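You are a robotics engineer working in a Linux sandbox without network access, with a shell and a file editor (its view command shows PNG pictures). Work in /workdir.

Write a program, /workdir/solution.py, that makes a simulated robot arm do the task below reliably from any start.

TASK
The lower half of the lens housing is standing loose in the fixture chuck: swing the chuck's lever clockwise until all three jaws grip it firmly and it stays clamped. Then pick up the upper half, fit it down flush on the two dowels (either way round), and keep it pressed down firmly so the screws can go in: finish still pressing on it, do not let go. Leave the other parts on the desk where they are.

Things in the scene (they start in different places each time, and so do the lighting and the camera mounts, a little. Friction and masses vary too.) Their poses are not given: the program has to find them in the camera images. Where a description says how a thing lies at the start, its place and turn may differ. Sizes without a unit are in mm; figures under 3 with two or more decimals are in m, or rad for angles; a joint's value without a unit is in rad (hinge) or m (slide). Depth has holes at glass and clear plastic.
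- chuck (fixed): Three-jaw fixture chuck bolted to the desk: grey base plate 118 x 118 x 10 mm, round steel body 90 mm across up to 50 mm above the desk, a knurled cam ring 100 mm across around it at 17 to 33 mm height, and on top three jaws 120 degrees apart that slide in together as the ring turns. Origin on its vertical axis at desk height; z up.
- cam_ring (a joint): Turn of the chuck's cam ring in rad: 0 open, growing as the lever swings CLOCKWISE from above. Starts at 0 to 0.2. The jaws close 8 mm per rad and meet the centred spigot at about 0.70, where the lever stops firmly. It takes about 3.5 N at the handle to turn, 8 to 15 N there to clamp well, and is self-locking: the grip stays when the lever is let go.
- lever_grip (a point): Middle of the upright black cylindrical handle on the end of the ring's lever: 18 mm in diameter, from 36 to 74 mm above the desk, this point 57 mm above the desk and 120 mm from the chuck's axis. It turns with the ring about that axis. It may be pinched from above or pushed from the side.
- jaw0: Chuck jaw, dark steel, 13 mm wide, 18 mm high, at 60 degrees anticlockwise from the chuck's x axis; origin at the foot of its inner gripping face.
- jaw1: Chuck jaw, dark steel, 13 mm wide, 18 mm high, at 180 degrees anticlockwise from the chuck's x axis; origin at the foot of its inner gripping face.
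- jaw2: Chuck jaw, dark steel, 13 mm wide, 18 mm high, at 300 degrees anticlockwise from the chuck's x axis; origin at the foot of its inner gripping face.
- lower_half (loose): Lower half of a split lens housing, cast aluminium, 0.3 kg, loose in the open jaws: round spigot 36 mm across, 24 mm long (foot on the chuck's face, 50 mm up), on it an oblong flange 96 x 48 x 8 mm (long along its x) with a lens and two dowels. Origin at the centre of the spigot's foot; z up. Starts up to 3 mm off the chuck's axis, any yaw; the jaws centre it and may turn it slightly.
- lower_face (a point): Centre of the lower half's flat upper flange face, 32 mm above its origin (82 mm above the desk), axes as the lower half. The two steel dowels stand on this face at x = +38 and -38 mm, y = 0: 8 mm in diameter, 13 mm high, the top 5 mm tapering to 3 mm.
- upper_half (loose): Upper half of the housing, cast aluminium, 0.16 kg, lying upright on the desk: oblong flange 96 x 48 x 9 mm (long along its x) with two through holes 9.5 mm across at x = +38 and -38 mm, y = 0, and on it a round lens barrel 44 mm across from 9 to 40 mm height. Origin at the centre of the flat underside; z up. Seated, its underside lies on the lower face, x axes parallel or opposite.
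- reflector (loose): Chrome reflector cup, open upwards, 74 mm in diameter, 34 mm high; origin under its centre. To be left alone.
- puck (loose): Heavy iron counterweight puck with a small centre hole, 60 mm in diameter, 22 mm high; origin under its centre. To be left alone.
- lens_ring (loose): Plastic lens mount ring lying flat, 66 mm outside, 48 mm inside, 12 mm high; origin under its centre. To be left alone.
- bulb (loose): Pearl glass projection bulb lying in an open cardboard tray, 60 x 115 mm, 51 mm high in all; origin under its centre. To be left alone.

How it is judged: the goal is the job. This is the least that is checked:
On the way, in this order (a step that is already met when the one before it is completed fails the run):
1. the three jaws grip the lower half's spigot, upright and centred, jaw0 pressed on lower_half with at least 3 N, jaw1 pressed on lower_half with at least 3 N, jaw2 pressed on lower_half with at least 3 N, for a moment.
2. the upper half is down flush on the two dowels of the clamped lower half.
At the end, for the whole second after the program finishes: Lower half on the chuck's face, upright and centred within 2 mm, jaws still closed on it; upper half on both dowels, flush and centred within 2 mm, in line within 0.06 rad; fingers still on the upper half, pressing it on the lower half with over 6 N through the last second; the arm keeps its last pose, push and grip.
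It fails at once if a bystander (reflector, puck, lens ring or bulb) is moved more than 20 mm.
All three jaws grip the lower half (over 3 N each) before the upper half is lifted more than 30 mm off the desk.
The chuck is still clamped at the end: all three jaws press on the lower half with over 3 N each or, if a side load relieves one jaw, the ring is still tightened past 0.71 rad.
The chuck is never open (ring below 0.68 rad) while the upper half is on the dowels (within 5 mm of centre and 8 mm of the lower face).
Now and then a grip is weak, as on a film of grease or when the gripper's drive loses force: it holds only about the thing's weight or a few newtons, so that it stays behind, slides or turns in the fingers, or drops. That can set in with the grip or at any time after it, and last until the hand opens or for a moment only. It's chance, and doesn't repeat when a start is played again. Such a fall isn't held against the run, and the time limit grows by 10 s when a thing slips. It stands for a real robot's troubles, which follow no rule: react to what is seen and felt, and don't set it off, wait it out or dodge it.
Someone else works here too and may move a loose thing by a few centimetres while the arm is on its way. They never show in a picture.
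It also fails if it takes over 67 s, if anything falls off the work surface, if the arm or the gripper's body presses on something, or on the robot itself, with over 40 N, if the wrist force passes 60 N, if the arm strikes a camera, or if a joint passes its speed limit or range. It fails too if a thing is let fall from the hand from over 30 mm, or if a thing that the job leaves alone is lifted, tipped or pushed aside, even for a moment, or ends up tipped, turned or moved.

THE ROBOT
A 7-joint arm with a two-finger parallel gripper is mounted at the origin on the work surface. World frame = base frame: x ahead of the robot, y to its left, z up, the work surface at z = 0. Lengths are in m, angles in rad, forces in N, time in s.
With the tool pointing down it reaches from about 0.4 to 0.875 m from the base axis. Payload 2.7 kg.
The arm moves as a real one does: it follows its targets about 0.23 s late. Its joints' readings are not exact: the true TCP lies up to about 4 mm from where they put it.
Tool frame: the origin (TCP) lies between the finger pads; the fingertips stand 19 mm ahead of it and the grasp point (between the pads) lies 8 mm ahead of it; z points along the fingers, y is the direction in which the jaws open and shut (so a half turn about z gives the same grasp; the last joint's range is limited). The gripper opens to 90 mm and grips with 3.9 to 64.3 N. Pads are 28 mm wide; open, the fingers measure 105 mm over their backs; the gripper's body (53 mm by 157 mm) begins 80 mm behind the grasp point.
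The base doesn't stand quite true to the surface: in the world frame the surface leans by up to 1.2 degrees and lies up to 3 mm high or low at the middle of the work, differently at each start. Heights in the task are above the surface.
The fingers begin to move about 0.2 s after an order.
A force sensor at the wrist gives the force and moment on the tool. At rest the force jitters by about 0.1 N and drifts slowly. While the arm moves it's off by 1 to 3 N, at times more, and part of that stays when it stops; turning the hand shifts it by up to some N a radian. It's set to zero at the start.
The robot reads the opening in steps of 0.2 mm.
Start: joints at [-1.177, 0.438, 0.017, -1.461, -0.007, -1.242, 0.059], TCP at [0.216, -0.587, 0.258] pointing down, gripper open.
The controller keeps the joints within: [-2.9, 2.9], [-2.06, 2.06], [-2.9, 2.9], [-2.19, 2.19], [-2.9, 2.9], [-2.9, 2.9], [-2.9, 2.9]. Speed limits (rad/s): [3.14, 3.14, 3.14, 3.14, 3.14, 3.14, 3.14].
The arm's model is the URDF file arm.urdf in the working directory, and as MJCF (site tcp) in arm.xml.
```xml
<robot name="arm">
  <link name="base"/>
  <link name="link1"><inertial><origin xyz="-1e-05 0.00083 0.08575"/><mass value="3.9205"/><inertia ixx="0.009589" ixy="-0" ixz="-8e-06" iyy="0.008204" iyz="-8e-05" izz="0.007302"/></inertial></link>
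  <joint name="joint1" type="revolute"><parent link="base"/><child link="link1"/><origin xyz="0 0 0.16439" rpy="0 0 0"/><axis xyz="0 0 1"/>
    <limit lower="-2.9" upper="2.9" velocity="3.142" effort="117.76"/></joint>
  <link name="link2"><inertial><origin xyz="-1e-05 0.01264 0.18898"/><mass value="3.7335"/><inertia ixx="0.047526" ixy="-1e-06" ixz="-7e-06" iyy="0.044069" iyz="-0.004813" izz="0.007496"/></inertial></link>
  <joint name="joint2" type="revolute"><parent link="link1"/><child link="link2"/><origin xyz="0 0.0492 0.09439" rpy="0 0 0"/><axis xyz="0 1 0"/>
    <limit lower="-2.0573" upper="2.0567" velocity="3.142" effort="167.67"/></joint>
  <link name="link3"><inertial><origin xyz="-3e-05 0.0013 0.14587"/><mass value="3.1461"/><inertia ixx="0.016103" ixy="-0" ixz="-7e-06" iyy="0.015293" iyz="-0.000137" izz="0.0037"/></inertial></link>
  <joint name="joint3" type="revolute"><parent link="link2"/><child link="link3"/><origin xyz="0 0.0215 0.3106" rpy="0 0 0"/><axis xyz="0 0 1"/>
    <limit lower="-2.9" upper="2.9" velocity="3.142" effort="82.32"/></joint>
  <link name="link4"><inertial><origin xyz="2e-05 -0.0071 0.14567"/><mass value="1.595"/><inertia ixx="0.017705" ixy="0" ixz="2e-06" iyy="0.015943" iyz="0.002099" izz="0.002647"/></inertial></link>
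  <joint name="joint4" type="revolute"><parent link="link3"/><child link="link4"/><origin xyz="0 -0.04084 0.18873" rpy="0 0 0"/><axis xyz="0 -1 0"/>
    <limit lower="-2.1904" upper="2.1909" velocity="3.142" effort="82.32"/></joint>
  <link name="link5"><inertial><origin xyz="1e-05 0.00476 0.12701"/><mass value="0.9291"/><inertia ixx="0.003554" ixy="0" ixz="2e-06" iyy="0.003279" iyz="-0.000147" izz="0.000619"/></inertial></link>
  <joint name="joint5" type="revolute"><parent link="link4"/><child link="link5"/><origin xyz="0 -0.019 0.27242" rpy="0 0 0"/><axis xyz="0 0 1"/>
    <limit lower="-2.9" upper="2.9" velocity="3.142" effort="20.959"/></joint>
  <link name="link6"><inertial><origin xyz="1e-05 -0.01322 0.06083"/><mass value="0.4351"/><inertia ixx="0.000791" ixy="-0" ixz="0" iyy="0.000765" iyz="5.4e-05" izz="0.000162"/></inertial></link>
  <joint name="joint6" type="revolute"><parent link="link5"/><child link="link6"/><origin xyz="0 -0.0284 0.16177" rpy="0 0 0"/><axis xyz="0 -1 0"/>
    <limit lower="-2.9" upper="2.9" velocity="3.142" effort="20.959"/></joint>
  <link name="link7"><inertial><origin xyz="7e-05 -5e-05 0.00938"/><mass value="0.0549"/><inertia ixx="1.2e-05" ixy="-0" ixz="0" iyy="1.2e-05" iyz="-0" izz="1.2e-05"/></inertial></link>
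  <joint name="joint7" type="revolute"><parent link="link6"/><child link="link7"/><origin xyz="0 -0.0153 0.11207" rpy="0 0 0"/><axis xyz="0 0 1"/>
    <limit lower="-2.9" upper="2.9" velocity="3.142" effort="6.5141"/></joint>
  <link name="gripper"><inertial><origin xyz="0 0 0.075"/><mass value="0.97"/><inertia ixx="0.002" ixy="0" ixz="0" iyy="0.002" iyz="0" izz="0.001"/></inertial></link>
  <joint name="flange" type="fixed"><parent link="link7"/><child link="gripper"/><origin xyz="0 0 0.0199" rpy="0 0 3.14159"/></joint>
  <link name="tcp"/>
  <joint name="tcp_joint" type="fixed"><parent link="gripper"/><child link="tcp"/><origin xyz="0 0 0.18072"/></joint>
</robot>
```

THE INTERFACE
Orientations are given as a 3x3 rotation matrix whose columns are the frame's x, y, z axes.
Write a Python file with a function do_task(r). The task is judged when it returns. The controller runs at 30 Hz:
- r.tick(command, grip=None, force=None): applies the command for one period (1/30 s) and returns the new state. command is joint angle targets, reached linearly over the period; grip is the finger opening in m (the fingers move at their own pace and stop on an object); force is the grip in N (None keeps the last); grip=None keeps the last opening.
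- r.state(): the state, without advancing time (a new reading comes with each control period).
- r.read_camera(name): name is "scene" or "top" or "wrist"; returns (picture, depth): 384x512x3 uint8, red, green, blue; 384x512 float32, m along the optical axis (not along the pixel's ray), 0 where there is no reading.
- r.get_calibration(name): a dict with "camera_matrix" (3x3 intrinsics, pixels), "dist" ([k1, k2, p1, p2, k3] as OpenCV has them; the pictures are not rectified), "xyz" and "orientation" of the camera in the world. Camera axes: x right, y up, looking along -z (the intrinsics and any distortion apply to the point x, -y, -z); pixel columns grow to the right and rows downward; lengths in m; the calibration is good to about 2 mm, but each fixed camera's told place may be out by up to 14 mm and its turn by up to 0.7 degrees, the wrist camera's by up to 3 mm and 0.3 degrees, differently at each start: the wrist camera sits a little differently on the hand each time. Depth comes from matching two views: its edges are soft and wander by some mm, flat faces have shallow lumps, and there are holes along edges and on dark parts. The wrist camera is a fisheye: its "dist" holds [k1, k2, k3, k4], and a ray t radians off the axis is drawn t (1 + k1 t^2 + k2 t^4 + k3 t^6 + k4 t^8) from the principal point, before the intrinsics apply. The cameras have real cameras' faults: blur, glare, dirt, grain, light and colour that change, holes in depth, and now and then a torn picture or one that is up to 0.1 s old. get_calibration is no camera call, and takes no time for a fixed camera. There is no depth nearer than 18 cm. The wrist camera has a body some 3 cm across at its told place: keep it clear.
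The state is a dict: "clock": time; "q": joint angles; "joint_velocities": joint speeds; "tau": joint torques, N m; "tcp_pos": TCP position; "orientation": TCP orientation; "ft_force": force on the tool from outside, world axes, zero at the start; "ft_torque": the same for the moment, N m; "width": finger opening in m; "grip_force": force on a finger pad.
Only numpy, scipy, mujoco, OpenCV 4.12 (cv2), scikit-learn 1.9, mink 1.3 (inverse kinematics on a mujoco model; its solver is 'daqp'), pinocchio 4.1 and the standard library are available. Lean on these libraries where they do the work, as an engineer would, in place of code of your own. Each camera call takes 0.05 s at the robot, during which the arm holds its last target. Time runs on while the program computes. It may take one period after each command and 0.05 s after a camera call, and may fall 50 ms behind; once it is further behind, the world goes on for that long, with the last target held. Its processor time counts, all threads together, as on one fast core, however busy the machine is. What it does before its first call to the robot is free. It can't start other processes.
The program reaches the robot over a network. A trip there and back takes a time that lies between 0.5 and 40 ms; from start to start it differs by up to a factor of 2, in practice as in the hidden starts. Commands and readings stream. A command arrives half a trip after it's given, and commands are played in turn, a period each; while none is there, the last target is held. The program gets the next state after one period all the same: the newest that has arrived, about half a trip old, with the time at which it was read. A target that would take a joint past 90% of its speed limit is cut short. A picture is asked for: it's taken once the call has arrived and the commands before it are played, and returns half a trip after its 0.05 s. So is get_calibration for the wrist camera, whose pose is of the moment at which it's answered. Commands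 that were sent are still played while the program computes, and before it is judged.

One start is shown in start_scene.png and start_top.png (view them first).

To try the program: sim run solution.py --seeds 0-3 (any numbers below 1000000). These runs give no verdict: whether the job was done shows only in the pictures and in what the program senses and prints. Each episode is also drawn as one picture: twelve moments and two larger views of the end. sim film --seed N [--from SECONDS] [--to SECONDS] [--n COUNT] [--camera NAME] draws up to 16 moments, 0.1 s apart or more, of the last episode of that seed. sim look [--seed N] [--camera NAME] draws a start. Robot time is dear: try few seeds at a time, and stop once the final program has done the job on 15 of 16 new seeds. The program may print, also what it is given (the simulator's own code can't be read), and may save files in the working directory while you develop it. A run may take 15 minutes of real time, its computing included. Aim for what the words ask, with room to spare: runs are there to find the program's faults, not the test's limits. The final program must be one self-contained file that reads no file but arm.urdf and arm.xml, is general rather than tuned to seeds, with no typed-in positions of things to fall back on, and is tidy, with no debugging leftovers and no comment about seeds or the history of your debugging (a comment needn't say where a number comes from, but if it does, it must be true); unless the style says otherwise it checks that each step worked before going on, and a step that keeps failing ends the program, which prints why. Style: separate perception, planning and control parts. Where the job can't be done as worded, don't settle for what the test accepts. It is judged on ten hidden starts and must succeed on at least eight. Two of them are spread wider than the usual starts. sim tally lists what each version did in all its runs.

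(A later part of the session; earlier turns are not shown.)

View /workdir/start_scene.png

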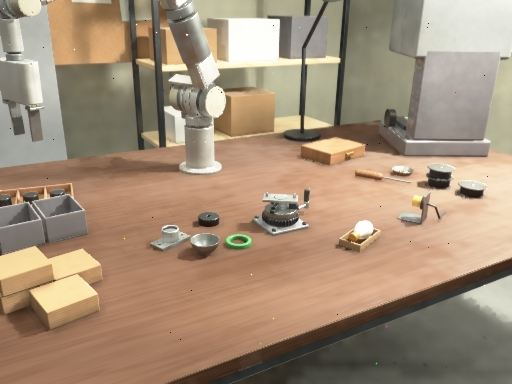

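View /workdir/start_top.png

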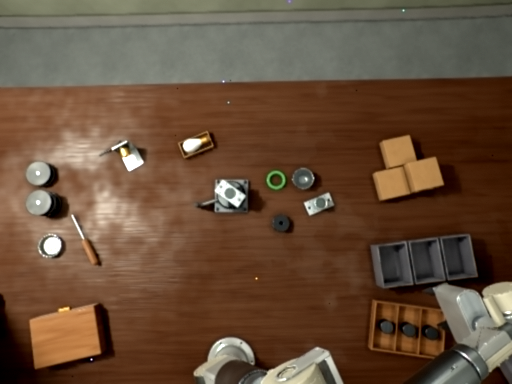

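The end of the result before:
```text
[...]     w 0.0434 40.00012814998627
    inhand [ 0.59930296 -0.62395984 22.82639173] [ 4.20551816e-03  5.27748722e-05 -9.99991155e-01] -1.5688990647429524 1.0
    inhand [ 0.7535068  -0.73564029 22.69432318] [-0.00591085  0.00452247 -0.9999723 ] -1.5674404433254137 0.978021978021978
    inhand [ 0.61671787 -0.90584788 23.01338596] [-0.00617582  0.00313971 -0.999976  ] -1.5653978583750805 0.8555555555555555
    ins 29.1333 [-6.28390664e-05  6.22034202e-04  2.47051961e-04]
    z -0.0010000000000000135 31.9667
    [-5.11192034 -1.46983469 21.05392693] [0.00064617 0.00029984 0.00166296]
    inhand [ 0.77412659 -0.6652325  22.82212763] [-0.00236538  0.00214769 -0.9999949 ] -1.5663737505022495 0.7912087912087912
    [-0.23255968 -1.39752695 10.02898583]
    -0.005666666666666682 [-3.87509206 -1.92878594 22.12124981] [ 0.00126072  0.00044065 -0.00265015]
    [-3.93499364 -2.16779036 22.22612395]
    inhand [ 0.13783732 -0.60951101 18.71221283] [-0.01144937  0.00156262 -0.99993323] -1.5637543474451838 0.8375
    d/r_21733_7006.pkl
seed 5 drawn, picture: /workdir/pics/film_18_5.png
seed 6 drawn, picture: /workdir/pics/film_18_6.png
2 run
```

```bash
cd /workdir; python -c "import matplotlib; print(matplotlib.__version__)"; cat > pl.py <<'E'
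import pickle,sys,numpy as np,cv2,mujoco
m=mujoco.MjModel.from_xml_path('arm.xml'); D=mujoco.MjData(m)
def fk(q): D.qpos[:]=q; mujoco.mj_kinematics(m,D); return D.site_xpos[0].copy()
o=pickle.load(open(sys.argv[1],'rb')); t0,t1=float(sys.argv[2]),float(sys.argv[3]); k=int(sys.argv[4])
np.set_printoptions(suppress=True,linewidth=200,precision=1,floatmode='fixed')
for q,kw,s in [x for x in o['ticks'] if t0<=x[2]['clock']<=t1][::k]:
    R=s['orientation']; print(f"{s['clock']:.2f}",s['tcp_pos']*1e3,'err(tool)',R.T@(fk(q)-s['tcp_pos'])*1e3,'F(tool)',R.T@s['ft_force'],'M(cNm)',R.T@s['ft_torque']*100,round(s['width']*1e3,1),round(s['grip_force'],1))
E
python pl.py d/r_21733_7004.pkl 7.5 17 4;  python pl.py d/r_21733_7004.pkl 28.4 39 4
```

View /workdir/pics/film_18_5.png

```bash
cd /workdir; cat > im.py <<'E'
import pickle,sys,numpy as np,cv2
o=pickle.load(open(sys.argv[1],'rb')); I=[]
for n,c,(im,d),s in o['imgs']:
    if n!='wrist': continue
    im=im[...,::-1].copy(); cv2.putText(im,f"{s['clock']:.1f}",(5,20),0,.6,(0,255,255),2)
    dd=cv2.applyColorMap(np.clip((d-.17)/.2*255,0,255).astype('u1'),cv2.COLORMAP_TURBO); dd[d==0]=0
    I.append(im[:320]); 
    if len(sys.argv)>2: I.append(dd[:320])
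while len(I)%4: I.append(0*I[0])
cv2.imwrite('m.png',np.vstack([np.hstack(I[i:i+4]) for i in range(0,len(I),4)]))
E
python im.py d/r_21733_7006.pkl d
```

View /workdir/m.png

```text
7.50 [647.6 130.7  68.3] err(tool) [-4.1 16.7 -1.7] F(tool) [-4.0 -2.8 -1.4] M(cNm) [ 73.7 -68.7   0.6] 0.5 2.0
7.63 [654.4 130.7  68.3] err(tool) [-4.0 14.3 -1.7] F(tool) [-4.1 -3.7 -1.4] M(cNm) [ 70.6 -69.3   0.1] 0.5 1.9
7.77 [660.2 130.2  68.3] err(tool) [-3.8 11.2 -1.7] F(tool) [-3.5 -3.1 -1.4] M(cNm) [ 67.1 -66.7   1.8] 0.5 1.9
7.90 [665.1 129.4  68.4] err(tool) [-3.5  7.3 -1.5] F(tool) [-0.2 -2.8  1.5] M(cNm) [69.9 -5.9 -2.0] 0.5 1.7
8.03 [668.8 128.4  68.7] err(tool) [-3.0  3.9 -1.1] F(tool) [ 1.8 -3.0  2.2] M(cNm) [67.0 34.9 -3.0] 0.5 1.6
8.17 [670.8 127.0  69.4] err(tool) [-2.1  2.7 -0.4] F(tool) [ 1.7 -3.1  1.3] M(cNm) [64.2 41.6 -4.7] 0.5 1.6
8.30 [672.0 126.0  69.8] err(tool) [-1.4  2.4  0.0] F(tool) [ 2.1 -3.0  0.9] M(cNm) [64.4 46.7 -5.1] 0.5 1.6
8.43 [673.2 125.4  69.9] err(tool) [-1.0  2.2  0.2] F(tool) [ 2.2 -2.8  0.5] M(cNm) [64.4 50.0 -6.0] 0.5 1.6
8.57 [674.2 125.0  70.0] err(tool) [-0.9  2.1  0.2] F(tool) [ 2.6 -2.7  0.4] M(cNm) [61.7 58.1 -3.5] 0.5 1.6
8.70 [675.2 124.7  69.9] err(tool) [-0.9  2.1  0.2] F(tool) [ 2.8 -2.6  0.1] M(cNm) [62.3 60.5 -4.7] 0.5 1.6
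8.83 [676.2 124.5  69.9] err(tool) [-0.8  2.1  0.2] F(tool) [ 2.7 -2.8 -0.6] M(cNm) [62.9 59.3 -6.8] 0.5 1.6
8.97 [677.2 124.1  69.9] err(tool) [-0.8  2.1  0.2] F(tool) [ 2.5 -3.1 -0.8] M(cNm) [61.1 57.3 -6.4] 0.5 1.6
9.10 [678.1 123.9  69.9] err(tool) [-0.8  2.2  0.1] F(tool) [ 2.4 -3.5 -1.1] M(cNm) [62.9 60.5 -5.8] 0.5 1.7
9.23 [679.1 123.1  69.7] err(tool) [-0.3  2.1  0.0] F(tool) [ 2.3 -3.2 -1.1] M(cNm) [61.8 54.3 -4.8] 0.5 1.7
9.37 [680.1 122.8  69.7] err(tool) [-0.3  2.0  0.0] F(tool) [ 2.7 -3.1 -1.3] M(cNm) [61.9 56.9 -6.0] 0.5 1.6
9.50 [681.1 122.5  69.7] err(tool) [-0.3  2.0  0.0] F(tool) [ 2.1 -3.0 -1.0] M(cNm) [60.3 56.7 -6.9] 0.5 1.6
9.63 [682.1 122.2  69.7] err(tool) [-0.3  2.1  0.0] F(tool) [ 2.4 -3.0 -1.3] M(cNm) [62.4 56.9 -4.5] 0.5 1.6
9.77 [683.1 121.9  69.7] err(tool) [-0.3  2.1  0.0] F(tool) [ 2.4 -2.9 -1.3] M(cNm) [60.9 59.8 -5.6] 0.5 1.6
9.90 [684.0 121.6  69.7] err(tool) [-0.4  2.1  0.0] F(tool) [ 3.0 -3.3 -1.4] M(cNm) [59.9 60.9 -5.3] 0.5 1.6
10.03 [684.9 121.1  69.6] err(tool) [-0.2  2.1 -0.0] F(tool) [ 2.1 -3.1 -1.4] M(cNm) [60.3 53.9 -5.0] 0.5 1.7
10.17 [685.9 120.8  69.6] err(tool) [-0.2  2.1 -0.0] F(tool) [ 2.4 -3.1 -1.2] M(cNm) [61.0 55.7 -6.0] 0.5 1.7
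10.30 [686.9 120.4  69.6] err(tool) [-0.2  2.1 -0.0] F(tool) [ 2.3 -3.1 -0.7] M(cNm) [60.4 54.1 -6.7] 0.5 1.7
10.43 [687.8 120.1  69.6] err(tool) [-0.2  2.1 -0.0] F(tool) [ 2.6 -3.2 -1.0] M(cNm) [61.5 53.9 -6.6] 0.5 1.7
10.57 [688.8 119.7  69.6] err(tool) [-0.2  2.1 -0.0] F(tool) [ 2.4 -3.2 -1.4] M(cNm) [62.9 54.4 -5.4] 0.5 1.7
10.70 [689.7 118.8  69.5] err(tool) [ 0.3  1.9 -0.1] F(tool) [ 2.1 -3.3 -0.6] M(cNm) [62.1 56.4 -5.9] 0.5 1.6
10.83 [690.7 118.2  69.5] err(tool) [ 0.5  1.8 -0.1] F(tool) [ 2.3 -3.0 -0.3] M(cNm) [62.4 55.3 -5.2] 0.5 1.6
10.97 [691.6 117.8  69.5] err(tool) [ 0.5  1.8 -0.1] F(tool) [ 2.5 -2.9 -0.2] M(cNm) [63.9 54.3 -6.2] 0.5 1.6
11.10 [692.6 117.4  69.5] err(tool) [ 0.5  1.8 -0.1] F(tool) [ 2.6 -3.0  0.1] M(cNm) [61.6 54.4 -7.1] 0.5 1.6
11.23 [693.5 117.0  69.5] err(tool) [ 0.5  1.8 -0.0] F(tool) [ 2.4 -2.8  0.3] M(cNm) [61.5 56.4 -6.1] 0.5 1.6
11.37 [694.5 116.6  69.5] err(tool) [ 0.5  1.8 -0.0] F(tool) [ 2.4 -3.0  0.6] M(cNm) [62.0 57.8 -6.4] 0.5 1.6
11.50 [695.4 116.2  69.5] err(tool) [ 0.4  1.8 -0.0] F(tool) [ 2.4 -3.2  0.8] M(cNm) [62.6 55.9 -7.0] 0.5 1.6
11.63 [696.4 115.8  69.5] err(tool) [ 0.4  1.8 -0.0] F(tool) [ 3.0 -2.9  0.6] M(cNm) [64.0 55.7 -5.2] 0.5 1.6
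11.77 [697.3 115.3  69.5] err(tool) [ 0.4  1.8 -0.0] F(tool) [ 2.5 -3.3  0.8] M(cNm) [64.5 54.0 -5.5] 0.5 1.6
11.90 [698.2 114.8  69.5] err(tool) [ 0.4  1.8 -0.0] F(tool) [ 2.1 -2.8  0.9] M(cNm) [63.1 55.5 -4.9] 0.5 1.6
12.03 [699.1 114.4  69.5] err(tool) [0.4 1.8 0.0] F(tool) [ 2.2 -2.9  0.6] M(cNm) [61.3 52.6 -5.8] 0.5 1.6
12.17 [700.1 113.9  69.5] err(tool) [0.4 1.8 0.0] F(tool) [ 2.3 -2.8  0.9] M(cNm) [63.5 52.5 -5.7] 0.5 1.6
12.30 [701.0 113.5  69.5] err(tool) [0.4 1.8 0.0] F(tool) [ 2.5 -3.4  1.2] M(cNm) [64.3 54.6 -6.0] 0.5 1.6
12.43 [701.9 113.0  69.5] err(tool) [0.4 1.8 0.0] F(tool) [ 2.3 -3.1  1.2] M(cNm) [63.6 54.1 -7.7] 0.5 1.6
12.57 [702.8 112.5  69.5] err(tool) [0.4 1.8 0.0] F(tool) [ 2.4 -3.1  1.3] M(cNm) [65.8 54.0 -6.0] 0.5 1.6
12.70 [703.7 111.9  69.5] err(tool) [0.5 1.7 0.0] F(tool) [ 2.5 -3.4  1.0] M(cNm) [67.9 52.9 -4.9] 0.5 1.7
12.83 [704.7 111.2  69.5] err(tool) [0.6 1.5 0.1] F(tool) [ 2.4 -3.1  1.1] M(cNm) [67.2 50.0 -4.5] 0.5 1.7
12.97 [705.5 110.7  69.5] err(tool) [0.6 1.6 0.1] F(tool) [ 1.9 -3.2  1.1] M(cNm) [66.9 49.0 -6.3] 0.5 1.7
13.10 [706.4 110.2  69.5] err(tool) [0.6 1.5 0.1] F(tool) [ 2.4 -3.5  1.2] M(cNm) [65.5 49.4 -4.3] 0.5 1.7
13.23 [707.3 109.7  69.5] err(tool) [0.5 1.6 0.1] F(tool) [ 2.1 -3.7  1.3] M(cNm) [71.3 49.0 -7.4] 0.5 1.8
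13.37 [708.0 109.3  69.4] err(tool) [0.5 1.8 0.1] F(tool) [ 2.5 -4.0  0.7] M(cNm) [85.9 52.8 -7.4] 0.5 2.2
13.50 [708.7 108.9  69.4] err(tool) [0.5 2.0 0.1] F(tool) [ 2.3 -4.9  0.3] M(cNm) [102.4  51.5  -6.8] 0.5 2.6
13.63 [709.4 108.5  69.4] err(tool) [0.4 2.3 0.1] F(tool) [ 2.2 -5.9  0.3] M(cNm) [116.1  54.9  -7.9] 0.5 3.0
13.77 [710.0 108.1  69.4] err(tool) [0.4 2.6 0.1] F(tool) [ 2.3 -6.5 -0.2] M(cNm) [131.5  53.6  -9.1] 0.5 3.4
13.90 [710.6 107.8  69.4] err(tool) [0.4 2.9 0.0] F(tool) [ 2.7 -7.4 -0.7] M(cNm) [149.3  57.2  -7.7] 0.5 3.8
14.03 [711.2 107.4  69.4] err(tool) [0.3 3.2 0.0] F(tool) [ 2.4 -8.3 -1.0] M(cNm) [164.8  55.8  -8.5] 0.5 4.3
14.17 [711.8 107.0  69.3] err(tool) [0.3 3.5 0.0] F(tool) [ 2.4 -9.3 -1.6] M(cNm) [183.0  55.7  -7.4] 0.5 4.7
14.30 [712.5 106.6  69.3] err(tool) [0.3 3.8 0.0] F(tool) [ 2.5 -9.8 -1.8] M(cNm) [199.1  57.5  -9.1] 0.5 5.1
14.43 [713.1 106.3  69.3] err(tool) [0.2 4.1 0.0] F(tool) [  2.5 -10.6  -2.0] M(cNm) [216.4  57.5  -9.3] 0.5 5.6
14.57 [713.7 105.9  69.3] err(tool) [0.2 4.1 0.0] F(tool) [  2.6 -11.7  -2.4] M(cNm) [235.3  58.1 -11.8] 0.5 6.0
14.70 [714.1 105.7  69.3] err(tool) [ 0.2  3.7 -0.0] F(tool) [  1.2 -12.2  -3.4] M(cNm) [242.1  32.5 -10.0] 0.5 6.3
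14.83 [714.3 105.5  69.3] err(tool) [ 0.1  3.4 -0.0] F(tool) [  0.9 -12.6  -4.1] M(cNm) [252.0  32.6  -9.6] 0.5 6.5
14.97 [714.4 105.5  69.3] err(tool) [ 0.1  3.3 -0.0] F(tool) [  1.1 -12.8  -3.8] M(cNm) [254.1  29.1  -9.9] 0.5 6.6
15.10 [714.4 105.5  69.3] err(tool) [ 0.1  3.3 -0.0] F(tool) [  1.0 -13.0  -3.8] M(cNm) [253.1  28.3  -9.1] 0.5 6.6
15.23 [714.4 105.5  69.3] err(tool) [ 0.1  3.3 -0.0] F(tool) [  1.1 -12.8  -3.9] M(cNm) [256.1  29.8  -9.1] 0.5 6.6
15.37 [714.4 105.5  69.3] err(tool) [ 0.1  3.3 -0.0] F(tool) [  1.0 -12.7  -3.8] M(cNm) [257.5  28.9 -10.5] 0.5 6.6
15.50 [714.4 105.5  69.3] err(tool) [ 0.1  3.3 -0.0] F(tool) [  0.8 -12.8  -4.0] M(cNm) [256.8  29.7 -10.4] 0.5 6.6
15.63 [714.4 105.5  69.3] err(tool) [ 0.1  3.3 -0.0] F(tool) [  1.1 -12.9  -3.6] M(cNm) [255.7  28.5 -10.1] 0.5 6.6
15.77 [714.4 105.5  69.3] err(tool) [ 0.1  3.3 -0.0] F(tool) [  0.9 -12.8  -4.1] M(cNm) [255.3  28.4  -8.6] 0.5 6.6
15.90 [714.4 105.5  69.3] err(tool) [ 0.1  3.3 -0.0] F(tool) [  0.8 -12.7  -3.7] M(cNm) [256.3  28.5 -10.2] 0.5 6.6
16.03 [714.4 105.5  69.3] err(tool) [ 0.1  3.3 -0.0] F(tool) [  1.1 -12.9  -3.8] M(cNm) [256.0  30.1 -10.0] 0.5 6.6
16.17 [714.4 105.5  69.3] err(tool) [ 0.2  2.7 -0.0] F(tool) [  0.9 -12.8  -4.0] M(cNm) [255.7  27.8  -8.3] 0.5 6.6
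16.30 [714.4 105.5  69.3] err(tool) [ 0.1 -0.0  0.0] F(tool) [  1.0 -12.7  -3.9] M(cNm) [257.5  29.5  -8.7] 0.5 6.6
16.43 [714.4 105.4  69.3] err(tool) [ 0.0 -4.0  0.0] F(tool) [  0.3 -12.1  -3.6] M(cNm) [248.8  13.8  -7.5] 0.5 6.5
16.57 [714.3 105.2  69.1] err(tool) [ 0.2 -7.2 -0.1] F(tool) [ 2.7 -8.4 -7.6] M(cNm) [162.3  56.1  -7.0] 0.5 4.5
16.70 [713.3 105.0  67.7] err(tool) [ 1.1 -7.6 -1.6] F(tool) [ 2.5 -5.2 -4.8] M(cNm) [101.3  61.0  -7.4] 0.5 2.9
16.83 [711.4 104.5  66.6] err(tool) [ 2.7 -6.3 -4.9] F(tool) [ 2.3 -3.6 -2.4] M(cNm) [71.6 56.6 -8.9] 0.5 2.0
16.97 [709.9 104.9  66.6] err(tool) [  3.3  -5.1 -22.9] F(tool) [ 0.9 -1.3  1.1] M(cNm) [33.9 16.8 -4.1] 0.5 0.9
28.42 [652.0   9.7 124.5] err(tool) [0.2 0.1 0.7] F(tool) [-0.1  0.4  1.5] M(cNm) [-2.9  3.6 -1.6] 43.4 40.0
28.55 [652.1   9.7 123.9] err(tool) [0.1 0.1 0.2] F(tool) [-0.4  0.3  1.6] M(cNm) [-4.1  2.7 -1.8] 43.4 40.0
28.68 [652.2   9.7 123.8] err(tool) [0.0 0.0 0.4] F(tool) [-0.5  0.2  1.3] M(cNm) [-3.5  3.0 -3.2] 43.4 40.0
28.82 [652.2   9.7 123.6] err(tool) [0.0 0.0 1.1] F(tool) [-0.5  0.3  1.4] M(cNm) [-1.4  2.9 -1.6] 43.4 40.0
28.95 [652.1   9.7 123.3] err(tool) [0.1 0.1 1.6] F(tool) [-0.3  0.4  1.6] M(cNm) [-3.5  2.4 -2.6] 43.4 40.0
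29.08 [652.0   9.7 122.8] err(tool) [0.2 0.1 1.8] F(tool) [-0.2  0.4  1.8] M(cNm) [-2.2  3.3 -1.9] 43.4 40.0
29.22 [651.9   9.7 122.3] err(tool) [0.4 0.1 2.1] F(tool) [-0.0  0.4  1.4] M(cNm) [-2.5  4.6 -0.6] 43.4 40.0
29.35 [652.5   9.7 121.7] err(tool) [-0.3 -0.1  2.4] F(tool) [-0.4  0.4  1.6] M(cNm) [-3.2  4.3 -1.8] 43.4 40.0
29.48 [653.3   9.8 121.1] err(tool) [-1.0 -0.3  2.6] F(tool) [-0.4  0.2  1.5] M(cNm) [-2.2  2.8 -2.7] 43.4 40.0
29.62 [653.8   9.8 120.6] err(tool) [-1.5 -0.4  2.9] F(tool) [-0.4  0.4  1.4] M(cNm) [-2.6  2.8 -2.0] 43.4 40.0
29.75 [653.5   9.8 119.5] err(tool) [-1.2 -0.4  2.6] F(tool) [-0.5  0.3  1.6] M(cNm) [-4.1  2.4 -1.4] 43.4 40.0
29.88 [652.7   9.7 118.1] err(tool) [-0.4 -0.2  2.0] F(tool) [-0.5  0.1  1.5] M(cNm) [-4.7  2.7 -1.1] 43.4 40.0
30.02 [652.4   9.7 117.1] err(tool) [-0.2 -0.1  1.8] F(tool) [-0.3  0.5  1.5] M(cNm) [-3.8  3.7 -2.2] 43.4 40.0
30.15 [652.3   9.7 116.2] err(tool) [-0.1 -0.1  1.7] F(tool) [-0.1  0.3  1.5] M(cNm) [ 0.4  5.7 -1.5] 43.4 40.0
30.28 [652.3   9.7 115.4] err(tool) [-0.0 -0.1  1.6] F(tool) [0.1 0.1 1.3] M(cNm) [ 3.6  6.4 -0.0] 43.4 40.0
30.42 [652.2   9.7 114.6] err(tool) [-0.0 -0.1  1.6] F(tool) [-0.1  0.1  1.7] M(cNm) [ 4.8  7.9 -1.3] 43.4 40.0
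30.55 [652.2   9.7 113.8] err(tool) [ 0.0 -0.1  1.6] F(tool) [ 0.1 -0.1  1.2] M(cNm) [ 7.0 11.6 -0.4] 43.4 40.0
30.68 [652.2   9.7 112.9] err(tool) [ 0.0 -0.1  1.6] F(tool) [ 0.2 -0.2  1.0] M(cNm) [ 8.8 11.4 -1.6] 43.4 40.0
30.82 [652.2   9.8 112.1] err(tool) [ 0.0 -0.1  1.6] F(tool) [ 0.3 -0.4  1.3] M(cNm) [13.7 12.0 -0.7] 43.4 40.0
30.95 [652.2   9.8 111.3] err(tool) [ 0.0 -0.1  1.6] F(tool) [ 0.1 -0.4  1.4] M(cNm) [13.3 15.6  0.7] 43.4 40.0
31.08 [652.2   9.8 110.5] err(tool) [ 0.0 -0.1  1.6] F(tool) [ 0.4 -0.6  1.5] M(cNm) [19.4 14.6  1.3] 43.4 40.0
31.22 [652.2   9.7 110.1] err(tool) [ 0.0 -0.1  2.0] F(tool) [-0.9 -0.7 -1.8] M(cNm) [21.7 -5.7 -0.5] 43.4 40.0
31.35 [652.4   9.8 110.0] err(tool) [-0.2 -0.2  2.6] F(tool) [-2.5 -0.6 -5.7] M(cNm) [ 19.9 -29.8   0.4] 43.4 40.0
31.48 [652.6   9.8 109.8] err(tool) [-0.3 -0.2  3.3] F(tool) [-3.6 -1.3 -8.9] M(cNm) [ 34.3 -54.9   1.2] 43.4 40.0
31.62 [652.6   9.8 109.6] err(tool) [-0.3 -0.2  3.5] F(tool) [ -4.6  -1.7 -12.6] M(cNm) [ 47.0 -65.9  -1.2] 43.4 40.0
31.75 [652.6   9.8 109.6] err(tool) [-0.3 -0.2  3.4] F(tool) [ -5.2  -2.1 -14.4] M(cNm) [ 57.5 -77.8  -1.9] 43.4 40.0
31.88 [652.6   9.8 109.5] err(tool) [-0.3 -0.2  3.4] F(tool) [ -5.5  -2.2 -15.1] M(cNm) [ 61.1 -83.2  -1.4] 43.4 40.0
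32.02 [652.6   9.8 109.5] err(tool) [-0.4 -0.2  3.4] F(tool) [ -5.6  -2.4 -15.6] M(cNm) [ 63.1 -85.8  -0.9] 43.4 40.0
32.15 [652.6   9.8 109.5] err(tool) [-0.4 -0.2  3.4] F(tool) [ -5.6  -2.3 -15.7] M(cNm) [ 64.6 -87.0   0.0] 43.4 40.0
32.28 [652.6   9.8 109.5] err(tool) [-0.4 -0.2  3.4] F(tool) [ -5.4  -2.1 -15.7] M(cNm) [ 65.1 -87.1  -3.2] 43.4 40.0
32.42 [652.7   9.8 109.5] err(tool) [-0.4 -0.2  3.4] F(tool) [ -5.6  -2.0 -15.8] M(cNm) [ 63.6 -88.5  -2.1] 43.4 40.0
32.55 [652.7   9.8 109.5] err(tool) [-0.4 -0.2  3.4] F(tool) [ -5.5  -2.3 -15.5] M(cNm) [ 64.1 -86.5  -1.8] 43.4 40.0
32.68 [652.7   9.8 109.5] err(tool) [-0.4 -0.2  3.4] F(tool) [ -5.6  -2.1 -15.6] M(cNm) [ 63.4 -85.4  -1.8] 43.4 40.0
32.82 [652.7   9.8 109.5] err(tool) [-0.4 -0.2  3.4] F(tool) [ -5.6  -2.3 -15.5] M(cNm) [ 64.3 -88.5  -2.4] 43.4 40.0
32.95 [652.7   9.8 109.5] err(tool) [-0.4 -0.2  3.4] F(tool) [ -5.5  -2.2 -15.6] M(cNm) [ 64.1 -87.6  -3.1] 43.4 40.0
33.08 [652.7   9.8 109.5] err(tool) [-0.4 -0.2  3.4] F(tool) [ -5.3  -2.0 -15.7] M(cNm) [ 63.6 -85.9  -1.6] 43.4 40.0
33.22 [652.7   9.8 109.5] err(tool) [-0.4 -0.2  3.4] F(tool) [ -5.6  -2.2 -15.8] M(cNm) [ 62.4 -87.3  -1.7] 43.4 40.0
33.35 [652.6   9.8 109.5] err(tool) [-0.4 -0.2  3.4] F(tool) [ -5.6  -2.5 -15.6] M(cNm) [ 64.2 -87.6  -1.8] 43.4 40.0
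33.48 [652.7   9.8 109.5] err(tool) [-0.4 -0.2  3.4] F(tool) [ -5.8  -2.2 -15.9] M(cNm) [ 64.1 -87.5  -1.2] 43.4 40.0
33.75 [652.8  10.0 109.0] err(tool) [-0.6 -0.1  2.9] F(tool) [-2.1 -1.2 -6.0] M(cNm) [ 37.6 -45.3  -3.0] 43.9 4.0
33.88 [652.9  10.0 108.0] err(tool) [-0.7 -0.1  1.9] F(tool) [ -1.9  -2.1 -10.0] M(cNm) [ 62.5 -32.2  -2.4] 43.9 5.1
34.02 [652.9  10.0 108.0] err(tool) [-0.7 -0.1  1.9] F(tool) [ -1.7  -2.4 -10.2] M(cNm) [ 61.4 -33.0  -2.8] 43.9 5.1
34.15 [652.9  10.0 108.0] err(tool) [-0.7 -0.1  1.9] F(tool) [ -1.8  -2.1 -10.2] M(cNm) [ 62.4 -33.4  -2.2] 43.9 5.1
34.28 [652.9  10.1 108.0] err(tool) [-0.7 -0.1  1.9] F(tool) [ -1.8  -2.1 -10.2] M(cNm) [ 60.8 -32.4  -2.7] 43.9 5.1
34.42 [652.9  10.1 108.0] err(tool) [-0.7 -0.1  1.9] F(tool) [ -1.8  -2.2 -10.2] M(cNm) [ 61.8 -33.8  -2.0] 43.9 5.1
34.55 [652.9  10.1 108.0] err(tool) [-0.7 -0.1  1.9] F(tool) [ -1.8  -2.3 -10.2] M(cNm) [ 61.2 -34.3  -3.6] 43.9 5.1
34.68 [652.9  10.0 108.0] err(tool) [-0.7 -0.1  1.9] F(tool) [ -2.1  -2.2 -10.3] M(cNm) [ 60.7 -34.6  -2.9] 43.9 5.1
34.82 [652.9  10.0 108.0] err(tool) [-0.7 -0.1  2.3] F(tool) [ -1.9  -2.3 -10.2] M(cNm) [ 62.4 -32.2  -2.5] 43.9 5.1
34.95 [652.9  10.0 108.0] err(tool) [-0.7 -0.1  2.9] F(tool) [ -1.9  -2.3 -10.1] M(cNm) [ 59.8 -32.2  -3.5] 43.9 5.1
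35.08 [652.9  10.1 108.0] err(tool) [-0.7 -0.1  3.4] F(tool) [ -1.9  -2.2 -10.1] M(cNm) [ 60.9 -34.0  -3.1] 43.9 5.1
35.22 [652.9  10.1 108.0] err(tool) [-0.7 -0.1  3.9] F(tool) [ -2.7  -2.5 -11.4] M(cNm) [ 78.1 -55.5  -3.5] 43.9 5.7
35.35 [652.9  10.1 107.9] err(tool) [-0.7 -0.1  3.9] F(tool) [ -3.3  -3.4 -15.8] M(cNm) [ 89.9 -60.7  -4.4] 43.9 7.7
35.48 [653.0  10.1 107.9] err(tool) [-0.7 -0.1  3.9] F(tool) [ -4.3  -3.5 -17.0] M(cNm) [102.8 -84.1  -4.8] 43.9 8.5
35.62 [653.0  10.1 107.9] err(tool) [-0.7 -0.1  3.9] F(tool) [ -4.6  -3.9 -17.1] M(cNm) [103.6 -84.2  -5.3] 43.9 8.5
35.75 [653.0  10.1 107.9] err(tool) [-0.7 -0.1  3.9] F(tool) [ -4.6  -3.8 -17.0] M(cNm) [105.9 -84.9  -5.1] 43.9 8.5
35.88 [653.0  10.1 107.9] err(tool) [-0.7 -0.1  3.9] F(tool) [ -4.6  -3.8 -17.1] M(cNm) [105.6 -85.1  -5.0] 43.9 8.6
36.02 [653.0  10.1 107.9] err(tool) [-0.7 -0.1  3.9] F(tool) [ -4.5  -3.7 -17.1] M(cNm) [105.4 -84.0  -5.4] 43.9 8.6
36.15 [653.0  10.1 107.9] err(tool) [-0.7 -0.1  3.9] F(tool) [ -4.6  -3.9 -17.2] M(cNm) [105.6 -85.3  -5.7] 43.9 8.6
36.28 [653.0  10.1 107.9] err(tool) [-0.7 -0.1  3.9] F(tool) [ -4.4  -3.5 -17.3] M(cNm) [104.7 -86.3  -4.5] 43.9 8.6
36.42 [653.0  10.1 107.9] err(tool) [-0.8 -0.1  3.9] F(tool) [ -4.5  -3.8 -17.7] M(cNm) [105.6 -82.3  -4.7] 43.6 34.4
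36.55 [653.0  10.1 107.9] err(tool) [-0.8 -0.1  3.9] F(tool) [ -4.6  -3.6 -17.6] M(cNm) [107.9 -83.3  -4.3] 43.6 34.4
36.68 [653.0  10.1 107.9] err(tool) [-0.8 -0.1  3.9] F(tool) [ -4.6  -3.8 -17.7] M(cNm) [106.9 -81.4  -4.4] 43.6 34.4
36.82 [653.0  10.1 107.9] err(tool) [-0.8 -0.1  3.9] F(tool) [ -4.4  -3.5 -17.9] M(cNm) [106.6 -81.6  -3.6] 43.6 34.4
36.95 [653.0  10.1 107.9] err(tool) [-0.8 -0.1  3.9] F(tool) [ -4.5  -3.9 -17.7] M(cNm) [106.7 -83.9  -4.2] 43.6 34.4
37.08 [653.0  10.1 107.9] err(tool) [-0.8 -0.1  3.9] F(tool) [ -4.6  -3.8 -17.8] M(cNm) [106.5 -82.8  -5.5] 43.6 34.4
37.22 [653.0  10.1 107.9] err(tool) [-0.8 -0.1  3.9] F(tool) [ -4.5  -3.8 -17.9] M(cNm) [106.7 -84.4  -3.6] 43.6 34.4
37.35 [653.0  10.1 107.9] err(tool) [-0.8 -0.1  3.9] F(tool) [ -4.6  -4.0 -18.0] M(cNm) [107.0 -83.8  -2.9] 43.6 34.4
37.48 [653.0  10.1 107.9] err(tool) [-0.8 -0.1  3.9] F(tool) [ -4.4  -3.6 -17.7] M(cNm) [106.2 -83.7  -3.5] 43.6 34.4
37.62 [653.0  10.1 107.9] err(tool) [-0.8 -0.1  3.9] F(tool) [ -4.4  -3.8 -17.7] M(cNm) [106.4 -85.1  -4.1] 43.6 34.4
37.75 [653.0  10.1 107.9] err(tool) [-0.8 -0.1  3.9] F(tool) [ -4.4  -3.4 -17.7] M(cNm) [105.9 -82.9  -4.9] 43.6 34.4
Traceback (most recent call last):
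  File "<string>", line 1, in <module>
    import matplotlib; print(matplotlib.__version__)
    ^^^^^^^^^^^^^^^^^
ModuleNotFoundError: No module named 'matplotlib'
```

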